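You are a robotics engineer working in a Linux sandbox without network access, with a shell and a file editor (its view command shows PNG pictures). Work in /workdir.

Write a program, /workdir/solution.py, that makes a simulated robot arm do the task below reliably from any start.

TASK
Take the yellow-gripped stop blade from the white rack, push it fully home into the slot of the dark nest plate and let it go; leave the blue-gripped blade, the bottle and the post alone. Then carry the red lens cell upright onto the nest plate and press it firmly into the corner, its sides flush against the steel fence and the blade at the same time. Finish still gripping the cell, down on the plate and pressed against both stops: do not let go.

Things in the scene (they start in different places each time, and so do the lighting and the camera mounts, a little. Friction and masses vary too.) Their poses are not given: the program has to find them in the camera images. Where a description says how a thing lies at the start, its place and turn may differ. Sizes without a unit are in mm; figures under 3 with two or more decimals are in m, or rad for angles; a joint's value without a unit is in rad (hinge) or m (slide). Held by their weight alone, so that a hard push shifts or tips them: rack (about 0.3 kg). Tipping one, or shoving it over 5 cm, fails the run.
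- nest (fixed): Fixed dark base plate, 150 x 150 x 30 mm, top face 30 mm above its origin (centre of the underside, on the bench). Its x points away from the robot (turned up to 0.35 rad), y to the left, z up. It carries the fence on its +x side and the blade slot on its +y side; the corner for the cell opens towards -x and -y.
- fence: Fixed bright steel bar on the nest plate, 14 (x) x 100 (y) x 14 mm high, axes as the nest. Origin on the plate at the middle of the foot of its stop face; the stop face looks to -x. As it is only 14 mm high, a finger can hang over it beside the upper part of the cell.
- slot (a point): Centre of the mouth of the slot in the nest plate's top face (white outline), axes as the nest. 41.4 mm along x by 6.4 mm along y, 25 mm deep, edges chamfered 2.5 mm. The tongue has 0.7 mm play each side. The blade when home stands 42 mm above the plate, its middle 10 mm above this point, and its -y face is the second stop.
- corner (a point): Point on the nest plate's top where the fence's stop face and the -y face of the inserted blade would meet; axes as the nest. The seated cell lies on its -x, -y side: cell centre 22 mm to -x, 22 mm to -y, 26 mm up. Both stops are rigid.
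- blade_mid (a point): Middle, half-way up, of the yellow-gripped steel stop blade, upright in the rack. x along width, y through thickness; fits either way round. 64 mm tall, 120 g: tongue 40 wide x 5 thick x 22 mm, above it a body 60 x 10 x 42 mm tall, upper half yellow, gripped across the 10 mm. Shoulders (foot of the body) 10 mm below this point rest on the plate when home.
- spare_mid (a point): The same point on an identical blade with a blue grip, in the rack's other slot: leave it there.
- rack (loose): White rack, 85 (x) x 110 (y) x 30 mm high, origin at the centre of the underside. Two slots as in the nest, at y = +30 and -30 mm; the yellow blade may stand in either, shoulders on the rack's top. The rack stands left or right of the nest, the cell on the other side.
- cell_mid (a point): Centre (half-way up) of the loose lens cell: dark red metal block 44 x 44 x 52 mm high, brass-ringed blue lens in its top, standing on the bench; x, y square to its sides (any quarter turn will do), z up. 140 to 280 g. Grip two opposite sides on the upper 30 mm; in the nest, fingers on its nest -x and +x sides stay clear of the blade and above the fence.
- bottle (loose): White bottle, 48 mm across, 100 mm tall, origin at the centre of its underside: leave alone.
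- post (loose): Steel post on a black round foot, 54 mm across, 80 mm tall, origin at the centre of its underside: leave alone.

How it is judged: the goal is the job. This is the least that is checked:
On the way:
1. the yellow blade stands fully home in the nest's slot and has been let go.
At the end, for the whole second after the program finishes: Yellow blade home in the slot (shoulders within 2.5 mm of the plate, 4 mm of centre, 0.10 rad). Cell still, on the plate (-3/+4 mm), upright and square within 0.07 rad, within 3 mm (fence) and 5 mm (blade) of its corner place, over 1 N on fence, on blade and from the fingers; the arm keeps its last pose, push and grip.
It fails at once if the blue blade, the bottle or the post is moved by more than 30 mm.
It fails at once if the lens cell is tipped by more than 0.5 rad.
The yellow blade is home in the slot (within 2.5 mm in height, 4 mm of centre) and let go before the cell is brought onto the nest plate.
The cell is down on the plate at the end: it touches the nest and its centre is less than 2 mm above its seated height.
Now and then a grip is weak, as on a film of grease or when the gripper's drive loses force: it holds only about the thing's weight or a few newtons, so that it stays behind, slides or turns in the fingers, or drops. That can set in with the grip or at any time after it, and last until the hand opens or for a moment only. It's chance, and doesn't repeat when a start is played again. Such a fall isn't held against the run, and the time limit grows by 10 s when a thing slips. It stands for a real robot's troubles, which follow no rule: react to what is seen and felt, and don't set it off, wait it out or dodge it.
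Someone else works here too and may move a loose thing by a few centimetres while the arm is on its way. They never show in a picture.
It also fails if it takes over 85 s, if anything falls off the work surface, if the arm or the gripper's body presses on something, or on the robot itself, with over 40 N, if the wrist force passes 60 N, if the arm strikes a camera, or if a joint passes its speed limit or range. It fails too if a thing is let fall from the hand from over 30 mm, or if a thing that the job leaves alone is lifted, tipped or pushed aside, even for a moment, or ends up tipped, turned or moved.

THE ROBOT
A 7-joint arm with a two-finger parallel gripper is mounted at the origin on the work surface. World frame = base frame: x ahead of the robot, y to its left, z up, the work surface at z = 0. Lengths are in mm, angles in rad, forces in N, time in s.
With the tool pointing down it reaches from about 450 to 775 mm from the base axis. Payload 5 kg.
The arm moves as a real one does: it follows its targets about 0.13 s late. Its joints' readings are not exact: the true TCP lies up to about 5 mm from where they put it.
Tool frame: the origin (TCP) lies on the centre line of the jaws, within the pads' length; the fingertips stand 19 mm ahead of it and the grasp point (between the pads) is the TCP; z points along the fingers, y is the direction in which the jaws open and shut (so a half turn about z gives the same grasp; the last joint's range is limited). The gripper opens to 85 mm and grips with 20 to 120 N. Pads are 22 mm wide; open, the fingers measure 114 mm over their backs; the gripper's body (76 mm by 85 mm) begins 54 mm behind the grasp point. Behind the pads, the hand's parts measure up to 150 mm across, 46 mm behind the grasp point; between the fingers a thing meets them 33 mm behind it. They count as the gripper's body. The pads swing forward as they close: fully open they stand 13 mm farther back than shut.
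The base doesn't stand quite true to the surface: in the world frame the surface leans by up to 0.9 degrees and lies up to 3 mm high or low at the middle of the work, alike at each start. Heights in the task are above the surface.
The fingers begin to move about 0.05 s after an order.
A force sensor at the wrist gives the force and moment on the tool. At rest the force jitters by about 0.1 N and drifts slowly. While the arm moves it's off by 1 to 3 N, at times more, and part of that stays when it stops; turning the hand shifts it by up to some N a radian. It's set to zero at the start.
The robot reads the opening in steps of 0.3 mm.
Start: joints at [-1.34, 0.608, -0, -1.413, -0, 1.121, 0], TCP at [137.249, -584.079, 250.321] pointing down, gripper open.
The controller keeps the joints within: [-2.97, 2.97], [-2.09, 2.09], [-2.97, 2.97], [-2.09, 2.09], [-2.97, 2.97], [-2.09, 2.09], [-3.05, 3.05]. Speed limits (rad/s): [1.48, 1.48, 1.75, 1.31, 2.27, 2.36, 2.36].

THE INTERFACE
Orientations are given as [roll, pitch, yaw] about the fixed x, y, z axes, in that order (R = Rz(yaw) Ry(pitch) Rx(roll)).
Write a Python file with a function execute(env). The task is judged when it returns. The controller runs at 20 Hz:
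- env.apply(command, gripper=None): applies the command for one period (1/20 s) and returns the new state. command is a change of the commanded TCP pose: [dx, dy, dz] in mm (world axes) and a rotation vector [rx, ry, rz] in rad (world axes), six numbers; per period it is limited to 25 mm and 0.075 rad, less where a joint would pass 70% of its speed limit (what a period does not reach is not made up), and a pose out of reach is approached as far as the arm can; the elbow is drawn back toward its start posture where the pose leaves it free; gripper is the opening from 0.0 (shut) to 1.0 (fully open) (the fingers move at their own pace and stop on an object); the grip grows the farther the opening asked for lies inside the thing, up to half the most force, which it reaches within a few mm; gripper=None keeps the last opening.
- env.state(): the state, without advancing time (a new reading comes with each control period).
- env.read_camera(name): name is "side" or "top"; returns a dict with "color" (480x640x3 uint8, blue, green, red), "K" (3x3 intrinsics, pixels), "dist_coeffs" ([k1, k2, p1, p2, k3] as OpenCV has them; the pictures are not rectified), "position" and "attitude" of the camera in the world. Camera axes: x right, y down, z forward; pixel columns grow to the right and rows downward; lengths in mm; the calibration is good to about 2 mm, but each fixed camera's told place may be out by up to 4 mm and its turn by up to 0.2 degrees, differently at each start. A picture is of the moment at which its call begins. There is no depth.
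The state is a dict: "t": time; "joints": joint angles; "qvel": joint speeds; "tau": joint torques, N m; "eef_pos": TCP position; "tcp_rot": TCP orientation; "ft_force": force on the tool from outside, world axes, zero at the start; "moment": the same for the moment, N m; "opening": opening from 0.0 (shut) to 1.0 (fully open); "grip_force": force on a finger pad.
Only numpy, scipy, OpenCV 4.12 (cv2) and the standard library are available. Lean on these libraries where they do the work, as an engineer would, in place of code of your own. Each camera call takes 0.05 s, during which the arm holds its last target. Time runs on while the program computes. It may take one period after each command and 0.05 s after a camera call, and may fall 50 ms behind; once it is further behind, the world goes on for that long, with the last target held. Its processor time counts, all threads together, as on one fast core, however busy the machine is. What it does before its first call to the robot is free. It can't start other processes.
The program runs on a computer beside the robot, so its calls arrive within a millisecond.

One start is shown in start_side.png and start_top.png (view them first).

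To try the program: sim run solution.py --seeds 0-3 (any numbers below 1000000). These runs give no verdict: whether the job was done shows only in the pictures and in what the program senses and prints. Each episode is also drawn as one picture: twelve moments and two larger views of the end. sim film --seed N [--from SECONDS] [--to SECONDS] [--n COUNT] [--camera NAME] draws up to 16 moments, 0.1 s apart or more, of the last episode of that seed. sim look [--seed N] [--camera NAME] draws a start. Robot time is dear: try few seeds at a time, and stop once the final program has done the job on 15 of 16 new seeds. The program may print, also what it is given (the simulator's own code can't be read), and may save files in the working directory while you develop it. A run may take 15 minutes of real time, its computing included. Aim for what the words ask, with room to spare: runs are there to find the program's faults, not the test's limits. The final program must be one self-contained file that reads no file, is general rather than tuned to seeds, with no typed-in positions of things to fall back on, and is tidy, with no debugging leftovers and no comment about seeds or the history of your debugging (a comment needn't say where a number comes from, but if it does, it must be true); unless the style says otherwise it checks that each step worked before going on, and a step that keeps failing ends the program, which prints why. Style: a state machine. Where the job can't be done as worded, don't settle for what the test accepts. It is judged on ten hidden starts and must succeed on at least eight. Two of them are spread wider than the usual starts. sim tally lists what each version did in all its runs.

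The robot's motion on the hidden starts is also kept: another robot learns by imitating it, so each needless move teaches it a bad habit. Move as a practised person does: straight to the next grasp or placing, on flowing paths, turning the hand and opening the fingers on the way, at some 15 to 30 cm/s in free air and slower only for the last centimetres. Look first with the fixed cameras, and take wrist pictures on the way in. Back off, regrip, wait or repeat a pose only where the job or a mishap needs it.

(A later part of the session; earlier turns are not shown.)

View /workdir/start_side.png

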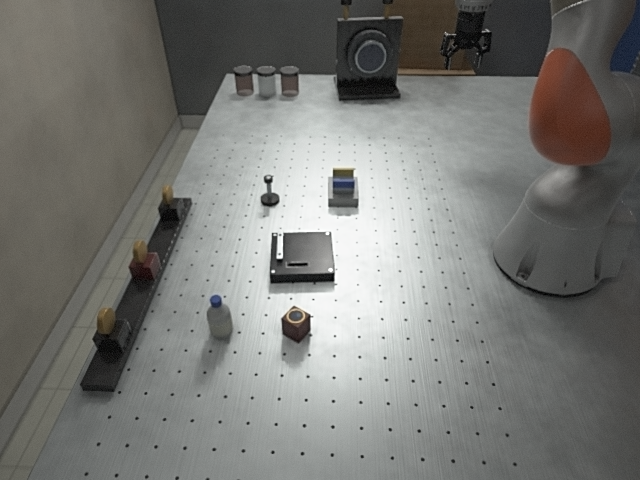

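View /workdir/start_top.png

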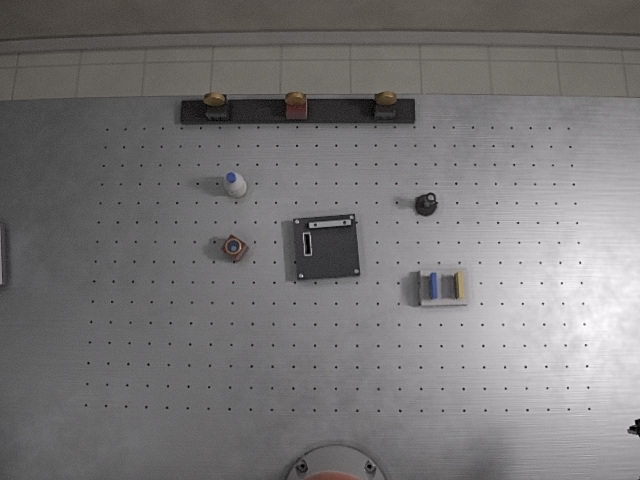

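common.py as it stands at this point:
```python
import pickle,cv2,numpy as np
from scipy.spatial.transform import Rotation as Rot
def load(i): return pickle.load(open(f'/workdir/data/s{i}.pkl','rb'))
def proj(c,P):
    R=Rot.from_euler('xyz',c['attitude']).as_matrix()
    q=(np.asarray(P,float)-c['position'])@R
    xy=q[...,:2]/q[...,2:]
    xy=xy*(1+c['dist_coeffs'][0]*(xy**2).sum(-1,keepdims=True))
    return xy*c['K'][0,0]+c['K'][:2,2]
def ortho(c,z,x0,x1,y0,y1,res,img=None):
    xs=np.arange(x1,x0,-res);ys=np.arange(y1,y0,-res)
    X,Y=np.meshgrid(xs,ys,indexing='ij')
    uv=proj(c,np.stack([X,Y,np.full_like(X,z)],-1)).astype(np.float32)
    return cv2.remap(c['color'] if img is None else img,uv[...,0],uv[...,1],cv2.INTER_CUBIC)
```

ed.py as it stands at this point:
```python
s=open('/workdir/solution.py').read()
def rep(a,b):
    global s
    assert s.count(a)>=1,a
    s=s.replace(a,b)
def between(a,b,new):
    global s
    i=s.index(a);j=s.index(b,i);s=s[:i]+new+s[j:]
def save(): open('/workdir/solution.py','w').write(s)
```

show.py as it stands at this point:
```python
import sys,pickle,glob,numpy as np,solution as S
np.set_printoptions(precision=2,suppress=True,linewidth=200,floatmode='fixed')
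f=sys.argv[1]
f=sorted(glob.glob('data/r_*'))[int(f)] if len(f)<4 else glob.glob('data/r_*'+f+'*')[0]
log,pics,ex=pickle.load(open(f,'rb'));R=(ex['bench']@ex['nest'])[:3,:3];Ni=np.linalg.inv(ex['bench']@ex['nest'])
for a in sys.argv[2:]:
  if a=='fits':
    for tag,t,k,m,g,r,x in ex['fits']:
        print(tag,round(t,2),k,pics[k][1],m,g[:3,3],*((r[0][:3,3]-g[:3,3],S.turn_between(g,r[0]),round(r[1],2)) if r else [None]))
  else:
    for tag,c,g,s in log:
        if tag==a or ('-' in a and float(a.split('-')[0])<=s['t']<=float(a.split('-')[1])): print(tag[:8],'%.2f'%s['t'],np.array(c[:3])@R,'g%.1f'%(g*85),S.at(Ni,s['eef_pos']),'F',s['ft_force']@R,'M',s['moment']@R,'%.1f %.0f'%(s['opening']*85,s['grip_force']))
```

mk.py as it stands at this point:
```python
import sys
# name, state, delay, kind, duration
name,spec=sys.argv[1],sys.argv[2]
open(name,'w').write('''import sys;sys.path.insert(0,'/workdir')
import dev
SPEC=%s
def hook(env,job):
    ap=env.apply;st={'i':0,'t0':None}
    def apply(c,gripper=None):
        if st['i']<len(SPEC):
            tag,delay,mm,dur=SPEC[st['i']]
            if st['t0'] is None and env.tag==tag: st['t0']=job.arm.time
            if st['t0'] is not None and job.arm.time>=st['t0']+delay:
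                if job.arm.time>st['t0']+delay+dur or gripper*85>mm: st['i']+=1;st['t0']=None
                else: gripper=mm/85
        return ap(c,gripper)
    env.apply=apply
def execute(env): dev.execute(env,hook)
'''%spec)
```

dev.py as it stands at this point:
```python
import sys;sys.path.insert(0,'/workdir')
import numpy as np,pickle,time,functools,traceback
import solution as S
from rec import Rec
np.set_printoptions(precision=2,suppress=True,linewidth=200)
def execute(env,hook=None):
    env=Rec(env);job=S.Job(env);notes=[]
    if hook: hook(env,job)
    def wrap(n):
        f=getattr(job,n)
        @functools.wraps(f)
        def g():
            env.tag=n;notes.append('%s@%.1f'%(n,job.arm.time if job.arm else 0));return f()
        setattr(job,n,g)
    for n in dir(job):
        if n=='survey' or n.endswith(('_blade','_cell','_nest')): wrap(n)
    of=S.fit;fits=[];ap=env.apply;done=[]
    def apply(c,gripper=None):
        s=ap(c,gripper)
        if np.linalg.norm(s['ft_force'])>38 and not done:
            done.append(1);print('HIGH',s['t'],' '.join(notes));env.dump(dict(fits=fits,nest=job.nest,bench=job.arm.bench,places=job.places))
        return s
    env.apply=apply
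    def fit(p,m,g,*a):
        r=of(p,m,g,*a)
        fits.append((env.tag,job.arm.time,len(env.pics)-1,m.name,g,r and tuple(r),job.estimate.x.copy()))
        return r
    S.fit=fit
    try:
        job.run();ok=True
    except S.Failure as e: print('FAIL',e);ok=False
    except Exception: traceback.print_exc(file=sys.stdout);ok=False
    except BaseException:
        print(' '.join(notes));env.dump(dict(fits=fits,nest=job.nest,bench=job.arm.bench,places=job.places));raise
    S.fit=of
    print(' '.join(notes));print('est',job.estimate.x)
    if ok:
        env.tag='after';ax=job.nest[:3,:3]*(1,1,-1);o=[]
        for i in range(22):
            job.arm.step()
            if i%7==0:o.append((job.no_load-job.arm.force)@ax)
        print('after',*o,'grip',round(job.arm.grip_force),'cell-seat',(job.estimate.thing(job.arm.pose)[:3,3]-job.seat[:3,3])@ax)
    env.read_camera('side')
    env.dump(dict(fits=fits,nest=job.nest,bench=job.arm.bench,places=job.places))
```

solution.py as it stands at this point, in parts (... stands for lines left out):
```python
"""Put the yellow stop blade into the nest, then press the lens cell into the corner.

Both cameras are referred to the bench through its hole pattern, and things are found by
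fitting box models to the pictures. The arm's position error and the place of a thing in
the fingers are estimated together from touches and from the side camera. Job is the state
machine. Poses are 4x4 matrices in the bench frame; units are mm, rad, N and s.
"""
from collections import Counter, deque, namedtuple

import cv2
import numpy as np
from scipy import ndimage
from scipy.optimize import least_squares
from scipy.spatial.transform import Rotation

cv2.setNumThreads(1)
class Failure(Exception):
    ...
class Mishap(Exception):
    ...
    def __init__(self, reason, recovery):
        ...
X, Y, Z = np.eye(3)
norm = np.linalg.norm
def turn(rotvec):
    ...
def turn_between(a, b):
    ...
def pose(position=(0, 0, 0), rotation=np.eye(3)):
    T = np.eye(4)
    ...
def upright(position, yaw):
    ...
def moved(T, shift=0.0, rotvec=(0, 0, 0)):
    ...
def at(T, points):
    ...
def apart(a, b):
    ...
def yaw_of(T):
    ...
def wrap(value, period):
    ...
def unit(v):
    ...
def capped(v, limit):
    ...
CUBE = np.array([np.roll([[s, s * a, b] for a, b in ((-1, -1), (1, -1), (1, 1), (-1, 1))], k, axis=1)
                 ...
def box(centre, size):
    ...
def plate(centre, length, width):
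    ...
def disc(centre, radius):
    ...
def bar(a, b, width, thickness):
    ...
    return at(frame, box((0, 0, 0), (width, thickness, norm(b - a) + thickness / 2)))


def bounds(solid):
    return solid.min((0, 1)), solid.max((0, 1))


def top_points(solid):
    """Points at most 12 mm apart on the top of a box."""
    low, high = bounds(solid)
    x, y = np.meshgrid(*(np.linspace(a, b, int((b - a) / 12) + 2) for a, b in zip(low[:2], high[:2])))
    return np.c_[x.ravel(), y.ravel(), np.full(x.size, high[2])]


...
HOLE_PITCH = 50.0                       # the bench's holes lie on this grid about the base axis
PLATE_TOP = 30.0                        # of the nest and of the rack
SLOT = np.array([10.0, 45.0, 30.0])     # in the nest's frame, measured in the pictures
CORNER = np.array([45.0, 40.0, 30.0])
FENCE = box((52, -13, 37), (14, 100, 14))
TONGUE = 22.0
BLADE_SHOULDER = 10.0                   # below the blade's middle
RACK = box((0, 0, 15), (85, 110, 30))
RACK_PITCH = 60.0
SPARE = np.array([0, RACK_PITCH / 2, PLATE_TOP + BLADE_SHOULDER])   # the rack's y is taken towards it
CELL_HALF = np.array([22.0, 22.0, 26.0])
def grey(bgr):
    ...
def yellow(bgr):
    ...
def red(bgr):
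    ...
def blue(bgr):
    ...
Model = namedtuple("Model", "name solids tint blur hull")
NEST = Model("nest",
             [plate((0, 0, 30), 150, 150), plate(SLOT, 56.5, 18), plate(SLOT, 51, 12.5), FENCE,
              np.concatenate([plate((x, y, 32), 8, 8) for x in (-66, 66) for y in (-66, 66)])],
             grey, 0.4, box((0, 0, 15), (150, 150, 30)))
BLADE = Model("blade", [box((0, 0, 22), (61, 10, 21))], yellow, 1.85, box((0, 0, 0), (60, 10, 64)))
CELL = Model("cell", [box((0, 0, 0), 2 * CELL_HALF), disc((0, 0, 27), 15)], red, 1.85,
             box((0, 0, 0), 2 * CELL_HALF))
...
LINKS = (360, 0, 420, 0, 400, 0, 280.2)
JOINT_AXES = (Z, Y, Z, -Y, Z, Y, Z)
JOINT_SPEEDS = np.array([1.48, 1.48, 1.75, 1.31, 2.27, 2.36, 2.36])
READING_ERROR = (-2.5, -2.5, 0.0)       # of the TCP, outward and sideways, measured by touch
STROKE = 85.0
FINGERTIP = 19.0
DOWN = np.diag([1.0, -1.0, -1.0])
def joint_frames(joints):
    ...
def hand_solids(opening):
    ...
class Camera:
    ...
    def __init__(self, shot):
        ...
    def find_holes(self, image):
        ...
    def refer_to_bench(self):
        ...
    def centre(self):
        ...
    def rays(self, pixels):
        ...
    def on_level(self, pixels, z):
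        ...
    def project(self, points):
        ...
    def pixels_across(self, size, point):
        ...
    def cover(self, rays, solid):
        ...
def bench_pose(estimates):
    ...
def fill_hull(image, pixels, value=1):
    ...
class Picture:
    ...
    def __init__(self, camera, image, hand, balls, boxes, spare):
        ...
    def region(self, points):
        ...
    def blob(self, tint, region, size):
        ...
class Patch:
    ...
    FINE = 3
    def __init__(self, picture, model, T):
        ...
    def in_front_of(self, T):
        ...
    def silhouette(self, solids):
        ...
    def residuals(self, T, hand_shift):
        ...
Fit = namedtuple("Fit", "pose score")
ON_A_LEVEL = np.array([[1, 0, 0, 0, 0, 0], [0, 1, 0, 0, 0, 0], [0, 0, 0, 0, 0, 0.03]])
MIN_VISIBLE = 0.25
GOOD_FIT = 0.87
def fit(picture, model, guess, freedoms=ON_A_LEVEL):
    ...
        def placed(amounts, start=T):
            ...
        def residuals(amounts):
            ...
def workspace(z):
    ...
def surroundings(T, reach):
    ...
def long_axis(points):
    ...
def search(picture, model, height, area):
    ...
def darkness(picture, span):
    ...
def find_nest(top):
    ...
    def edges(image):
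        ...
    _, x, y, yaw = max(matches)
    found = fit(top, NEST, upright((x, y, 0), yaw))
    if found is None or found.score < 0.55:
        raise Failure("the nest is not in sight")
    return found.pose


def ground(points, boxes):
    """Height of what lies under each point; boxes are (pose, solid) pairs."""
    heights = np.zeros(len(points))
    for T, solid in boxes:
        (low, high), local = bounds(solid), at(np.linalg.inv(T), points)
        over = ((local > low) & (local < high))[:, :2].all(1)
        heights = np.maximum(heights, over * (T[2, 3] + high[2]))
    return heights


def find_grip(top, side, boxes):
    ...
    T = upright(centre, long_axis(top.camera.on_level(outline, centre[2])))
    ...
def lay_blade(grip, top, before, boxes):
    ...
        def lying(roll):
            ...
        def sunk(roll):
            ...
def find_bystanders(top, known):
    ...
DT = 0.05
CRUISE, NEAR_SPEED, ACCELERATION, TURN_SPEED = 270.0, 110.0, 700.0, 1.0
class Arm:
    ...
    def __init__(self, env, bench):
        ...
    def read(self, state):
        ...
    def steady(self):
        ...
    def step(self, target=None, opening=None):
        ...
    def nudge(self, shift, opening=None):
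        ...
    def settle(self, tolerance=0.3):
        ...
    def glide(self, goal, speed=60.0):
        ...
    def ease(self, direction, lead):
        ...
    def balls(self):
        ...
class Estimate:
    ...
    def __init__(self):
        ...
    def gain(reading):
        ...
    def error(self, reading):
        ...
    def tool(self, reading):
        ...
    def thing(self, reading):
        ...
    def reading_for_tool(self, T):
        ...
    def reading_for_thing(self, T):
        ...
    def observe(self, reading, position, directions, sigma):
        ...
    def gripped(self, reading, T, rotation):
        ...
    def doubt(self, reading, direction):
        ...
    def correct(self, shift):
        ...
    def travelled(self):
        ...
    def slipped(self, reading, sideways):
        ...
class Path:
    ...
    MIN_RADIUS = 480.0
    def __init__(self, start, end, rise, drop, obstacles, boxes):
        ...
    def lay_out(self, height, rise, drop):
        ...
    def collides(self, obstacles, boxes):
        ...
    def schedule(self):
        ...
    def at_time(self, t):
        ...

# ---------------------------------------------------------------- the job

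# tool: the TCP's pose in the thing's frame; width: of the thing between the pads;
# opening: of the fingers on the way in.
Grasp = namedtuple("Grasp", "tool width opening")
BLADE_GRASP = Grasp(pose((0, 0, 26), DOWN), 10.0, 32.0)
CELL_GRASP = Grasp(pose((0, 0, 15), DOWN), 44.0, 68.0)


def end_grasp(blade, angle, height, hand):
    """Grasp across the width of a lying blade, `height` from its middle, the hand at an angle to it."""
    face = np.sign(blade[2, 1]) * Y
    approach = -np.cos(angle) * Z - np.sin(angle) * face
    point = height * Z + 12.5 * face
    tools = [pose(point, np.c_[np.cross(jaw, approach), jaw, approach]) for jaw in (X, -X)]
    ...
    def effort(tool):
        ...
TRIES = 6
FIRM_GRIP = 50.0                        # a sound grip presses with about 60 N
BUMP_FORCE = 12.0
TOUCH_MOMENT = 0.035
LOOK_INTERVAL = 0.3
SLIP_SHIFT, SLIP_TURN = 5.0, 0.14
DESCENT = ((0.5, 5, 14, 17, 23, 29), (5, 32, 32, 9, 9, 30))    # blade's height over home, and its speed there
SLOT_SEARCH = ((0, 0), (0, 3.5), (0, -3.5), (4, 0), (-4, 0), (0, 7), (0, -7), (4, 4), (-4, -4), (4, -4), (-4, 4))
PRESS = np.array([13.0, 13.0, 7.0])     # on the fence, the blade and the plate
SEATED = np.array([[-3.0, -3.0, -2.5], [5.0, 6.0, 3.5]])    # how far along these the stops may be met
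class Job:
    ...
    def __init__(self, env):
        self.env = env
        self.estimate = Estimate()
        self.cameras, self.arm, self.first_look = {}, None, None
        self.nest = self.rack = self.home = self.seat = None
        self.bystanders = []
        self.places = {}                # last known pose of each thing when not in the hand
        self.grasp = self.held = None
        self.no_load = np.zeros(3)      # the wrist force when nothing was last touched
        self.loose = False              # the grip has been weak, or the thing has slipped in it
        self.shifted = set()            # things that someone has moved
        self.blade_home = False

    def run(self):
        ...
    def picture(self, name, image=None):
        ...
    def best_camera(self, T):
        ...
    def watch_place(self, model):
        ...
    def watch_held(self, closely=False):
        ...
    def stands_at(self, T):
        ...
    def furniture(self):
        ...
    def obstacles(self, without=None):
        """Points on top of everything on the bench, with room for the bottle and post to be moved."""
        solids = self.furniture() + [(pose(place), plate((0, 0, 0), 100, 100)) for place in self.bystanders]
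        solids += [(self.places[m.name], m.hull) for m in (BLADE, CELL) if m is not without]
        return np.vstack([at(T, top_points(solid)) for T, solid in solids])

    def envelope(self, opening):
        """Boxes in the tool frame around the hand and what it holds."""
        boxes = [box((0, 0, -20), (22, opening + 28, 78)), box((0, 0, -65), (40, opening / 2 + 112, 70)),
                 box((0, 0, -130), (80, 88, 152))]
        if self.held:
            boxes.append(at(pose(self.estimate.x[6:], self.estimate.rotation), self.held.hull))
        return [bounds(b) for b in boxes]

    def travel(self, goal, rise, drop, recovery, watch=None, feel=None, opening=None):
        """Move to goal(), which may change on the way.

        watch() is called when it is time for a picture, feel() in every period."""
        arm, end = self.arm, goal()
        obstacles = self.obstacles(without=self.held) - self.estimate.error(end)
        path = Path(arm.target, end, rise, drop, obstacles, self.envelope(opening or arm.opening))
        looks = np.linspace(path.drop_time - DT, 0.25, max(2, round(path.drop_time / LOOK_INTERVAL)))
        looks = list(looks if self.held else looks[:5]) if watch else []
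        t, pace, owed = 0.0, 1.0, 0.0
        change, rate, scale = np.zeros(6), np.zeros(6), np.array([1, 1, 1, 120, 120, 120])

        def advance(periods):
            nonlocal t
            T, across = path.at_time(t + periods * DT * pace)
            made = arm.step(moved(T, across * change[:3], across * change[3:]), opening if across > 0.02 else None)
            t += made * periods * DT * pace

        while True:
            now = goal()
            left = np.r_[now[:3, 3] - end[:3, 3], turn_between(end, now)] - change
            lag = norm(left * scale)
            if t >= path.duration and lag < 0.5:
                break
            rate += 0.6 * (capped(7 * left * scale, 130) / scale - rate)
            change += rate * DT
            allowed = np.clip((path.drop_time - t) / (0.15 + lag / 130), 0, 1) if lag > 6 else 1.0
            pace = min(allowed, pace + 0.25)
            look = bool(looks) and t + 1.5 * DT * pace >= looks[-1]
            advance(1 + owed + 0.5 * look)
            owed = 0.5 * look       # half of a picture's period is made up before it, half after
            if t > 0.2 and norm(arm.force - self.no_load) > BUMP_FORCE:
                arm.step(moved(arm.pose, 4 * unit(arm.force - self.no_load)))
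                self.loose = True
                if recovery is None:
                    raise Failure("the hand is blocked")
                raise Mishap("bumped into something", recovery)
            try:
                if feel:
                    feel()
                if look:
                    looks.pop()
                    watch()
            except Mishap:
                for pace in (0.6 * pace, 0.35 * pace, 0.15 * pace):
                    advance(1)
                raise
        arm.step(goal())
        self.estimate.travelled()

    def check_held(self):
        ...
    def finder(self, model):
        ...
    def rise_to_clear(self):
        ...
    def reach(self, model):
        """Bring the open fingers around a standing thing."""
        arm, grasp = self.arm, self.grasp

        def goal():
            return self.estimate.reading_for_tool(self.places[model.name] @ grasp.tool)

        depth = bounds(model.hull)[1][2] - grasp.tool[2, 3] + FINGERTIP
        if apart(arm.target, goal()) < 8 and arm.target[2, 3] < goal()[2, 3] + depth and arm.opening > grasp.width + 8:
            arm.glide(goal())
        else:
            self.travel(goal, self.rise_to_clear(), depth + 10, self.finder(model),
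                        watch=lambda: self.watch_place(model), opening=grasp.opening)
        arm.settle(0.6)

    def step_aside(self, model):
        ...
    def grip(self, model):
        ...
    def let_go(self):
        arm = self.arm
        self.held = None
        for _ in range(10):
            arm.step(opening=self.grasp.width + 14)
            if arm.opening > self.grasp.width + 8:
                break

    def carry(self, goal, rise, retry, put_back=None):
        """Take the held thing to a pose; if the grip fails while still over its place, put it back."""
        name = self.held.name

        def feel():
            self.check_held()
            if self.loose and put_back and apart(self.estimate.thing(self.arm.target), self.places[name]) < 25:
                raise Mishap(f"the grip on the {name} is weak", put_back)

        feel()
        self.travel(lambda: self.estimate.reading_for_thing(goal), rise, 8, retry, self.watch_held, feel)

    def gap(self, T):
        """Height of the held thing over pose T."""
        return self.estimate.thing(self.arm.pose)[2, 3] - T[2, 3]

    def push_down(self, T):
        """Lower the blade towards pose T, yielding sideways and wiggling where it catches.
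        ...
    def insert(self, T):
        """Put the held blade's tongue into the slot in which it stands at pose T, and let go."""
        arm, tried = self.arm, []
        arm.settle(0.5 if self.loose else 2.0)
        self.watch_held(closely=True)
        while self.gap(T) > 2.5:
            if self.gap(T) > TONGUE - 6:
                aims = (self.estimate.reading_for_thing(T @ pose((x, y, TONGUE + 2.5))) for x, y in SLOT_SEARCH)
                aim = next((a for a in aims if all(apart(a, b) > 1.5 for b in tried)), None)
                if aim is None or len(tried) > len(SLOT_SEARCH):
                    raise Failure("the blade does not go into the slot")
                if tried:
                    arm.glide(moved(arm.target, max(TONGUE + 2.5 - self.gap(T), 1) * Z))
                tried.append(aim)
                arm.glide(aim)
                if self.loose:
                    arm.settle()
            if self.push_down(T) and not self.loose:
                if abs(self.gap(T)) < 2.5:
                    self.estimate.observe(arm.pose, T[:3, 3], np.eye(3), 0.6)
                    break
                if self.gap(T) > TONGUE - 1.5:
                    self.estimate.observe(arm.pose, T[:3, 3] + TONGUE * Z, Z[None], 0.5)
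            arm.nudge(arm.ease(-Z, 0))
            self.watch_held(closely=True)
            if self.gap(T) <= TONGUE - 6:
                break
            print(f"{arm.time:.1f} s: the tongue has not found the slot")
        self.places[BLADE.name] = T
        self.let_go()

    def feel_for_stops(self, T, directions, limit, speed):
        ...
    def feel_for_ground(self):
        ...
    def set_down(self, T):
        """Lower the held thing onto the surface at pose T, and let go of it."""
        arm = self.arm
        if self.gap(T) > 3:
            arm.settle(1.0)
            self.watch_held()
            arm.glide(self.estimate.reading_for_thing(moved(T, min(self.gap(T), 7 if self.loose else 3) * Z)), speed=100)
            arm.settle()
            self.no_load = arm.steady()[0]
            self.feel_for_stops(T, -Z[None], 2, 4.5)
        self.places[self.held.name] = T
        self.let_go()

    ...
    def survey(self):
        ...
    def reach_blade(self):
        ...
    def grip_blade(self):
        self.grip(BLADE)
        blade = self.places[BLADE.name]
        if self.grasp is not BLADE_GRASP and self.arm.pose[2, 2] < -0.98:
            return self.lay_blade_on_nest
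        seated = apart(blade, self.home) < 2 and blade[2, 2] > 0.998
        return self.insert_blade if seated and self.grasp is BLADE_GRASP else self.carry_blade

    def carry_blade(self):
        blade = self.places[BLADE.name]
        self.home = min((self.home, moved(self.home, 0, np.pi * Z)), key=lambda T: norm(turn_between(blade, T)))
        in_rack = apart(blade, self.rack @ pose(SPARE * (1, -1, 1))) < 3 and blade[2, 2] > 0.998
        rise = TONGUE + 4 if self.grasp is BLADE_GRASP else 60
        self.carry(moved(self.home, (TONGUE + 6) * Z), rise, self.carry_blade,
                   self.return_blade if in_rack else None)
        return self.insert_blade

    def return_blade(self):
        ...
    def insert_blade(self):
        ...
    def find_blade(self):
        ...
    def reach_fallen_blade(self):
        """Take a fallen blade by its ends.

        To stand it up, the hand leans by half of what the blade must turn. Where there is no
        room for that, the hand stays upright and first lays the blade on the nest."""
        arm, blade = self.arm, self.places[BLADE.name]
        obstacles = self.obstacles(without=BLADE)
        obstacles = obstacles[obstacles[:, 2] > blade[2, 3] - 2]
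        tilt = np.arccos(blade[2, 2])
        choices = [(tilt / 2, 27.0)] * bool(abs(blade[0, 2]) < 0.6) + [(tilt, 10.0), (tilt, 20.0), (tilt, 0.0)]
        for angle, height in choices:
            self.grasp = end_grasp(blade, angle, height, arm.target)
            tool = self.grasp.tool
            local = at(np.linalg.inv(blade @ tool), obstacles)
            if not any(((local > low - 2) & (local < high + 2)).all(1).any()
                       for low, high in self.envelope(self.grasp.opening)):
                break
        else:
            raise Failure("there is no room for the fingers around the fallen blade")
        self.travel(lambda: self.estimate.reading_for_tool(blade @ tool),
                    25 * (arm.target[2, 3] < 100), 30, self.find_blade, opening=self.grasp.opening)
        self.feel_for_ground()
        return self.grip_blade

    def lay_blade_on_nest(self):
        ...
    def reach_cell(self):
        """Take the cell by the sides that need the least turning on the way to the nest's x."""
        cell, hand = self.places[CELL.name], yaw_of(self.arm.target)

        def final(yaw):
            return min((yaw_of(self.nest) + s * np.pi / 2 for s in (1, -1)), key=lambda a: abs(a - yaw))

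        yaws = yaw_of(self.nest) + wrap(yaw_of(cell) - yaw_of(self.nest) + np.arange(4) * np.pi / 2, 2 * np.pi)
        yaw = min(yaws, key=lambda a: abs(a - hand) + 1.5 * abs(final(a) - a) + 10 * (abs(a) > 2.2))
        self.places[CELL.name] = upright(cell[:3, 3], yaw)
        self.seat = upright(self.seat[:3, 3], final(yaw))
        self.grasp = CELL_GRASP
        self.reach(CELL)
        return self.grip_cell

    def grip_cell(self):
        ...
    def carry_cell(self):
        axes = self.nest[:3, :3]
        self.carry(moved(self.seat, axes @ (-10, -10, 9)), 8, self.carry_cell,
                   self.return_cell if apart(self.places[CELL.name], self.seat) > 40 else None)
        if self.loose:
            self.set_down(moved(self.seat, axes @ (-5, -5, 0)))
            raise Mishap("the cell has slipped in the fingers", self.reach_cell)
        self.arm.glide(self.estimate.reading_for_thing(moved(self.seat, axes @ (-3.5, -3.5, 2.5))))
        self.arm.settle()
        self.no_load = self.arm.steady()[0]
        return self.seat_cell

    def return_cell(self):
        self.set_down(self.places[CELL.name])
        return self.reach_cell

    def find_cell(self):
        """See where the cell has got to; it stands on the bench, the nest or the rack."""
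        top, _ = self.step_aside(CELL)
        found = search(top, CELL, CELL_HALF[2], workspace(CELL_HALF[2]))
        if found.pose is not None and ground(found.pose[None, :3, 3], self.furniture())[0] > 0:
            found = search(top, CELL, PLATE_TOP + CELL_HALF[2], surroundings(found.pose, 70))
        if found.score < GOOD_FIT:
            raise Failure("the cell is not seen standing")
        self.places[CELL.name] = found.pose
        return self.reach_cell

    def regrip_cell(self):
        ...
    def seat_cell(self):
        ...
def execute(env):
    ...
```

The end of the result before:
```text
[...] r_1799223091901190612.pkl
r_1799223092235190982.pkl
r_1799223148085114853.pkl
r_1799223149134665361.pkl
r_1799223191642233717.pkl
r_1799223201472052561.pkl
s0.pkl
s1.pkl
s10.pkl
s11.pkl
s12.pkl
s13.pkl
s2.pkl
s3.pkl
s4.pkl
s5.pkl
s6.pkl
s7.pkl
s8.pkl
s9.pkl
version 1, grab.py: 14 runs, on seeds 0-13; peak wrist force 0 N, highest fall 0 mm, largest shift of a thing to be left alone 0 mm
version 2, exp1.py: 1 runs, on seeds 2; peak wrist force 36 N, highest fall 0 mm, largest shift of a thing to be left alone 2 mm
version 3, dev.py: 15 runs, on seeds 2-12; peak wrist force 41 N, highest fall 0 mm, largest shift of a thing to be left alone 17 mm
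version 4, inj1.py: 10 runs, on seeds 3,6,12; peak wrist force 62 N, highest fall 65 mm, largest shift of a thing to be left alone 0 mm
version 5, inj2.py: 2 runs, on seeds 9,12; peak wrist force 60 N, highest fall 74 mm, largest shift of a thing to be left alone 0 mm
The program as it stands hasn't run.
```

```bash
cd /workdir && cat t4.py t9.py rec.py
```

```text
import solution as S,numpy as np,time,sys
from common import load
np.set_printoptions(precision=2,suppress=True,linewidth=200)
class E:
    def __init__(s,d): s.d=d
    def read_camera(s,n): return s.d[n][0]
    def state(s): return s.d['state']
xy=lambda T:np.r_[T[:2,3],np.degrees(S.yaw_of(T))]
for i in range(14):
    j=S.Job(E(load(i)));t=time.process_time();j.survey();t=time.process_time()-t
    o=[]
    for m,T in((S.NEST,j.nest),(S.BLADE,j.places['blade']),(S.CELL,j.places['cell'])):
        p=j.picture('side');t1=time.process_time();f=S.fit(p,m,T);t1=time.process_time()-t1;g=S.fit(j.picture("top"),m,T)
        o+=[xy(f.pose)-xy(T),round(f.score,2),round(g.score,2),int(t1*1000)]
    print(i,round(t,2),*o,[b[:2].round() for b in j.bystanders])
import sys,pickle,glob,numpy as np,cv2,solution as S
rows=[]
for a in sys.argv[1:]:
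    log,pics,ex=pickle.load(open(glob.glob('data/r_*'+a+'*')[0],'rb'))
    cams={'top':S.Camera(pics[0][3]),'side':S.Camera(pics[1][3])}
    for c in cams.values(): c.refer_to_bench()
    k=next(k for k,p in enumerate(pics) if p[0]=='find_cell');f=[x for x in ex['fits'] if x[0]=='find_cell' and x[5]][0];print(f[5][0][:3,3],f[5][1]);o=[]
    for tag,n,st,c in pics[k:k+2]:
        u,v=cams[n].project(f[5][0][:3,3])[0];o.append(cv2.resize(cv2.getRectSubPix(c['color'],(91,91),(u,v)),None,fx=4,fy=4,interpolation=cv2.INTER_CUBIC))
    rows.append(np.hstack(o))
cv2.imwrite('pics/z.png',np.hstack(rows))
import pickle,time
class Rec:
    def __init__(s,env): s.env=env;s.log=[];s.pics=[];s.tag=''
    def state(s): return s.env.state()
    def apply(s,c,gripper=None):
        st=s.env.apply(c,gripper=gripper);s.log.append((s.tag,list(c),gripper,st));return st
    def read_camera(s,n):
        st=s.env.state();c=s.env.read_camera(n);s.pics.append((s.tag,n,st,c));return c
    def dump(s,extra=None):
        name='/workdir/data/r_%d.pkl'%time.time_ns();pickle.dump((s.log,s.pics,extra),open(name,'wb'));print('REC',name)
```

```bash
cd /workdir && cat > t10.py <<'E'
import solution as S,numpy as np
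from common import load
np.set_printoptions(precision=0,suppress=True,linewidth=200)
class E:
    def __init__(s,d): s.d=d
    def read_camera(s,n): return s.d[n][0]
    def state(s): return s.d['state']
for i in range(14):
    j=S.Job(E(load(i)));j.survey();c=j.places['cell'];b=j.places['blade'];p=j.first_look
    u,v=p.camera.project(S.at(c,26*S.Z))[0].round().astype(int);px=p.image[v-2:v+3,u-2:u+3]
    Ni=np.linalg.inv(j.nest)
    print(i,'cell',S.at(Ni,c[:3,3])[:2],'blade',S.at(Ni,b[:3,3])[:2],'by-cell',np.array([S.norm(x[:2]-c[:2,3]) for x in j.bystanders]),'by-blade',np.array([S.norm(x[:2]-b[:2,3]) for x in j.bystanders]),'lens',S.red(px).mean().round(),S.blue(px).mean().round())
E
python3 t10.py
```

```text
0 cell [-202.  353.] blade [  22. -205.] by-cell [226. 632.] by-blade [482. 174.] lens -5.0 11.0
1 cell [-159.  274.] blade [-148. -336.] by-cell [317. 636.] by-blade [553. 180.] lens -5.0 20.0
2 cell [-173.  250.] blade [  23. -221.] by-cell [213. 594.] by-blade [508. 199.] lens -4.0 11.0
3 cell [-57. 315.] blade [ -14. -302.] by-cell [388. 656.] by-blade [590. 278.] lens -4.0 13.0
4 cell [-179.  324.] blade [  48. -238.] by-cell [221. 570.] by-blade [574. 154.] lens -10.0 17.0
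5 cell [  22. -242.] blade [-141.  194.] by-cell [576. 192.] by-blade [314. 510.] lens -4.0 11.0
6 cell [ -49. -200.] blade [-18. 322.] by-cell [515. 248.] by-blade [219. 565.] lens -3.0 9.0
7 cell [-306.  359.] blade [  31. -276.] by-cell [401. 668.] by-blade [587. 178.] lens -6.0 15.0
8 cell [ -69. -152.] blade [ 62. 251.] by-cell [511. 229.] by-blade [255. 432.] lens -3.0 12.0
9 cell [-281. -164.] blade [ 19. 345.] by-cell [649. 381.] by-blade [181. 511.] lens -5.0 10.0
10 cell [-147.  305.] blade [ -31. -209.] by-cell [275. 536.] by-blade [591. 326.] lens -3.0 10.0
11 cell [  79. -311.] blade [-149.  294.] by-cell [543. 160.] by-blade [170. 573.] lens -6.0 14.0
12 cell [-174.  387.] blade [  80. -248.] by-cell [402. 654.] by-blade [625. 268.] lens -3.0 10.0
13 cell [-94. 200.] blade [  29. -244.] by-cell [249. 568.] by-blade [513. 207.] lens -2.0 8.0
```

```bash
cd /workdir && cat > e1.py <<'E'
from ed import *
rep('''def top_points(solid):''','''def top_points(solid):''')
rep('''def ground(points, boxes):
    """Height of what lies under each point; boxes are (pose, solid) pairs."""
''','''def tops(boxes):
    """Points on top of the boxes, which are (pose, solid) pairs."""
    return np.vstack([at(T, top_points(solid)) for T, solid in boxes])


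def ground(points, boxes):
    """Height of the box or the bench under each point."""
''')
rep('''        solids += [(self.places[m.name], m.hull) for m in (BLADE, CELL) if m is not without]
        return np.vstack([at(T, top_points(solid)) for T, solid in solids])
''','''        return tops(solids + [(self.places[m.name], m.hull) for m in (BLADE, CELL) if m is not without])
''')
rep('''    def travel(self, goal,''','''    def has_room(self, T, grasp, obstacles):
        """Whether the open hand stays clear of the obstacles when it takes a thing at pose T."""
        local = at(np.linalg.inv(T @ grasp.tool), obstacles)
        return not any(((local > low - 2) & (local < high + 2)).all(1).any()
                       for low, high in self.envelope(grasp.opening))

    def travel(self, goal,''')
between('''        for angle, height in choices:''','''        self.feel_for_ground()
        return self.grip_blade''','''        grasps = (end_grasp(blade, angle, height, arm.target) for angle, height in choices)
        grasp = self.grasp = next((g for g in grasps if self.has_room(blade, g, obstacles)), None)
        if grasp is None:
            raise Failure("there is no room for the fingers around the fallen blade")
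        self.travel(lambda: self.estimate.reading_for_tool(blade @ grasp.tool),
                    25 * (arm.target[2, 3] < 100), 30, self.find_blade, opening=grasp.opening)
''')
rep('''CELL_GRASP = Grasp(pose((0, 0, 15), DOWN), 44.0, 68.0)
''','''CELL_GRASP = Grasp(pose((0, 0, 15), DOWN), 44.0, 68.0)
HIGH_CELL_GRASP = Grasp(pose((0, 0, 28), DOWN), 44.0, 68.0)     # over the nest's edge, from the bench
''')
between('''        yaws = yaw_of(self.nest) + wrap(''','''        self.reach(CELL)''','''        def effort(yaw):
            return abs(yaw - hand) + 1.5 * abs(final(yaw) - yaw) + 10 * (abs(yaw) > 2.2)

        yaws = yaw_of(self.nest) + wrap(yaw_of(cell) - yaw_of(self.nest) + np.arange(4) * np.pi / 2, 2 * np.pi)
        obstacles = tops(self.furniture() + [(self.home, BLADE.hull)])
        for self.grasp, yaw in product((CELL_GRASP, HIGH_CELL_GRASP), sorted(yaws, key=effort)):
            if self.has_room(upright(cell[:3, 3], yaw), self.grasp, obstacles):
                break
        else:
            raise Failure("there is no room for the fingers around the cell")
        self.places[CELL.name] = upright(cell[:3, 3], yaw)
        self.seat = upright(self.seat[:3, 3], final(yaw))
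''')
rep('''        for self.grasp, yaw in product((CELL_GRASP, HIGH_CELL_GRASP), sorted(yaws, key=effort)):
            if self.has_room(upright(cell[:3, 3], yaw), self.grasp, obstacles):
''','''        for grasp, yaw in product((CELL_GRASP, HIGH_CELL_GRASP), sorted(yaws, key=effort)):
            if self.has_room(upright(cell[:3, 3], yaw), grasp, obstacles):
''')
rep('''        self.places[CELL.name] = upright(cell[:3, 3], yaw)
        self.seat''','''        self.grasp, self.places[CELL.name] = grasp, upright(cell[:3, 3], yaw)
        self.seat''')
rep('''from collections import Counter, deque, namedtuple
''','''from collections import Counter, deque, namedtuple
from itertools import product
''')
rep('''            raise Failure("the cell is not seen standing")
''','''            raise Failure("the cell is not seen standing")
        lens = top.image[top.region(at(found.pose, disc(CELL_HALF * Z, 7)))]
        if red(lens).sum() > blue(lens).sum():
            raise Failure("the cell has toppled")
''')
# put a weakly held thing down where that can be done
between('''    def carry(self, goal,''','''    def gap(self''','''    def carry(self, goal, rise, retry, refuge=None):
        """Take the held thing to a pose.

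        If the grip fails, refuge() may name a state that puts the thing down sooner."""
        def feel():
            self.check_held()
            if self.loose and refuge and (state := refuge()):
                raise Mishap(f"the grip on the {self.held.name} is weak", state)

        feel()
        self.travel(lambda: self.estimate.reading_for_thing(goal), rise, 8, retry, self.watch_held, feel)

''')
between('''        rise = TONGUE + 4 if''','''        return self.insert_blade

    def return_blade''','''
        def refuge():
            over_slot = apart(self.estimate.thing(self.arm.target), blade) < 25
            return self.return_blade if in_rack and over_slot else None

        rise = TONGUE + 4 if self.grasp is BLADE_GRASP else 60
        self.carry(moved(self.home, (TONGUE + 6) * Z), rise, self.carry_blade, refuge)
''')
between('''        axes = self.nest[:3, :3]
        self.carry(moved(self.seat''','''        if self.loose:
            self.set_down''','''        def refuge():
            around = at(self.estimate.thing(self.arm.target), disc((0, 0, 0), 70)[0])
            return None if ground(around, self.furniture()).any() else self.put_cell_down

        axes = self.nest[:3, :3]
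        self.carry(moved(self.seat, axes @ (-10, -10, 9)), 8, self.carry_cell, refuge)
''')
between('''    def return_cell''','''    def find_cell''','''    def put_cell_down(self):
        cell = self.estimate.thing(self.arm.target)
        self.set_down(upright(np.r_[cell[:2, 3], CELL_HALF[2]], yaw_of(cell)))
        return self.reach_cell

''')
rep('''        self.places[self.held.name] = T
        self.let_go()''','''        self.places[self.held.name] = T
        self.shifted.add(self.held.name)
        self.let_go()''')
rep('''self.shifted = set()            # things that someone has moved''','''self.shifted = set()            # things that are no longer where they were first seen''')
rep('''        if apart(arm.target, goal()) < 8 and arm.target[2, 3] < goal()[2, 3] + depth and arm.opening > grasp.width + 8:
            arm.glide(goal())
''','''        around = apart(arm.target, goal()) < 8 and arm.target[2, 3] < goal()[2, 3] + depth
        if around and arm.opening > grasp.width + 8 and norm(turn_between(arm.target, goal())) < 0.2:
            self.watch_place(model)
            arm.glide(goal())
''')
save()
E
python3 e1.py && python3 -c "import solution" && sed -i "s/n.endswith(('_blade','_cell','_nest'))/n.endswith(('_blade','_cell','_nest','cell_down'))/" dev.py
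cat > mk.py <<'E'
import sys
name,spec=sys.argv[1],sys.argv[2]
open(name,'w').write('''import sys;sys.path.insert(0,'/workdir')
import dev
SPEC=%s
def hook(env,job):
    ap=env.apply;st={'i':0,'t0':None,'mask':0}
    def apply(c,gripper=None):
        if st['i']<len(SPEC):
            tag,delay,mm,dur,mask=SPEC[st['i']]
            if st['t0'] is None and env.tag==tag: st['t0']=job.arm.time
            if st['t0'] is not None and job.arm.time>=st['t0']+delay:
                if job.arm.time>st['t0']+delay+dur or gripper*85>mm: st['i']+=1;st['t0']=None
                else: gripper=mm/85;st['mask']=6*mask
        s=ap(c,gripper)
        if st['mask']>0: st['mask']-=1;s=dict(s,grip_force=60.)
        return s
    env.apply=apply
def execute(env): dev.execute(env,hook)
'''%spec)
E
python3 show.py -1 grip_cell | head -30
```

```text
grip_cel 11.25 [0.00 0.00 0.00] g63.8 [-174.73  390.22   41.07] F [-0.15 -0.65 -0.20] M [0.02 0.01 0.01] 68.0 0
grip_cel 11.30 [0.00 0.00 0.00] g59.6 [-174.71  390.24   40.96] F [-0.23 -0.42 -0.25] M [ 0.03 -0.00  0.03] 64.1 0
grip_cel 11.35 [0.00 0.00 0.00] g55.5 [-174.71  390.25   40.91] F [-0.09 -0.45  0.06] M [ 0.03 -0.02  0.03] 60.0 0
grip_cel 11.40 [0.00 0.00 0.00] g54.3 [-174.71  390.25   40.89] F [-0.36 -0.41  0.11] M [0.04 0.00 0.02] 55.9 0
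grip_cel 11.45 [0.00 0.00 0.00] g53.1 [-174.70  390.25   40.88] F [-0.11 -0.50  0.07] M [0.03 0.00 0.02] 54.4 0
grip_cel 11.50 [0.00 0.00 0.00] g51.9 [-174.69  390.25   40.87] F [-0.15 -0.46  0.14] M [ 0.03 -0.00  0.02] 53.2 0
grip_cel 11.55 [0.00 0.00 0.00] g50.7 [-174.69  390.26   40.87] F [-0.04 -0.30  0.08] M [0.02 0.00 0.02] 52.0 0
grip_cel 11.60 [0.00 0.00 0.00] g49.5 [-174.69  390.25   40.87] F [-0.10 -0.50  0.42] M [0.03 0.00 0.02] 50.8 0
grip_cel 11.65 [0.00 0.00 0.00] g48.3 [-174.69  390.25   40.87] F [-0.13 -0.48  0.10] M [0.02 0.01 0.02] 49.4 0
grip_cel 11.70 [0.00 0.00 0.00] g47.1 [-174.70  390.26   40.87] F [-0.17 -0.35 -0.04] M [0.03 0.02 0.02] 48.2 0
grip_cel 11.75 [0.00 0.00 0.00] g45.9 [-174.70  390.26   40.87] F [-0.18 -0.49  0.25] M [0.02 0.01 0.01] 47.0 0
grip_cel 11.80 [0.00 0.00 0.00] g44.7 [-174.70  390.26   40.87] F [-0.30 -0.31  0.18] M [0.04 0.01 0.00] 45.8 0
grip_cel 11.85 [0.00 0.00 0.00] g43.5 [-174.70  390.26   40.88] F [-0.49 -0.41  0.57] M [0.02 0.09 0.01] 44.6 0
grip_cel 11.90 [0.00 0.00 0.00] g0.0 [-174.68  390.29   40.91] F [-0.59 -0.50  2.59] M [-0.01  0.06  0.01] 43.8 10
grip_cel 11.95 [0.00 0.00 0.00] g0.0 [-174.63  390.37   41.08] F [-0.89 -1.04  8.48] M [-0.19  0.12  0.01] 43.2 60
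grip_cel 18.45 [0.00 0.00 0.00] g63.5 [-145.61  272.48   41.08] F [ 0.07 -0.10  0.31] M [0.03 0.02 0.01] 68.0 0
grip_cel 18.50 [0.00 0.00 0.00] g59.0 [-145.60  272.48   40.99] F [-0.13  0.05  0.04] M [ 0.03  0.02 -0.01] 63.9 0
grip_cel 18.55 [0.00 0.00 0.00] g54.4 [-145.59  272.50   40.95] F [-0.36 -0.28  0.29] M [0.02 0.01 0.00] 59.4 0
grip_cel 18.60 [0.00 0.00 0.00] g53.2 [-145.62  272.52   40.93] F [-0.05  0.05  0.28] M [0.04 0.01 0.00] 54.7 0
grip_cel 18.65 [0.00 0.00 0.00] g52.0 [-145.58  272.55   40.99] F [-1.59 -0.92  9.19] M [-0.10  0.38  0.02] 53.5 11
grip_cel 18.70 [-3.47  0.49  0.00] g53.5 [-145.61  272.60   41.14] F [ 0.13 -3.05 19.14] M [-0.56  0.20  0.05] 52.6 31
grip_cel 18.75 [-1.49  0.21  0.00] g53.5 [-146.49  272.62   41.03] F [ 1.19 -0.41  3.27] M [-0.06 -0.16 -0.00] 53.5 10
grip_cel 18.80 [0.00 0.00 0.00] g51.0 [-148.04  272.91   41.00] F [0.79 0.37 3.90] M [-0.02 -0.17 -0.01] 53.5 9
grip_cel 18.85 [0.00 0.00 0.00] g48.5 [-148.85  273.30   41.26] F [ 4.34 -1.49 21.79] M [-0.39 -0.75  0.03] 52.0 50
grip_cel 18.90 [0.00 0.00 0.00] g46.0 [-149.34  273.51   41.35] F [ 3.89 -1.01 20.75] M [-0.17 -0.76  0.03] 52.0 57
grip_cel 18.95 [0.00 0.00 0.00] g43.5 [-149.65  273.57   41.35] F [ 4.46 -0.69 20.84] M [-0.14 -0.75  0.03] 52.0 57
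grip_cel 19.00 [0.00 0.00 0.00] g0.0 [-149.79  273.61   41.35] F [ 4.44 -0.63 20.87] M [-0.12 -0.75  0.02] 52.0 57
grip_cel 24.00 [0.00 0.00 0.00] g64.0 [-149.30  274.07   41.05] F [ 0.20  0.25 -0.24] M [-0.00  0.01 -0.00] 68.0 0
grip_cel 24.05 [0.00 0.00 0.00] g59.9 [-149.30  274.09   40.98] F [ 0.24  0.33 -0.11] M [-0.01  0.00 -0.01] 64.1 0
grip_cel 24.10 [0.00 0.00 0.00] g55.9 [-149.30  274.11   40.95] F [ 0.12  0.15 -0.38] M [-0.00  0.01 -0.02] 60.3 0
Exception ignored on flushing sys.stdout:
BrokenPipeError: [Errno 32] Broken pipe
```

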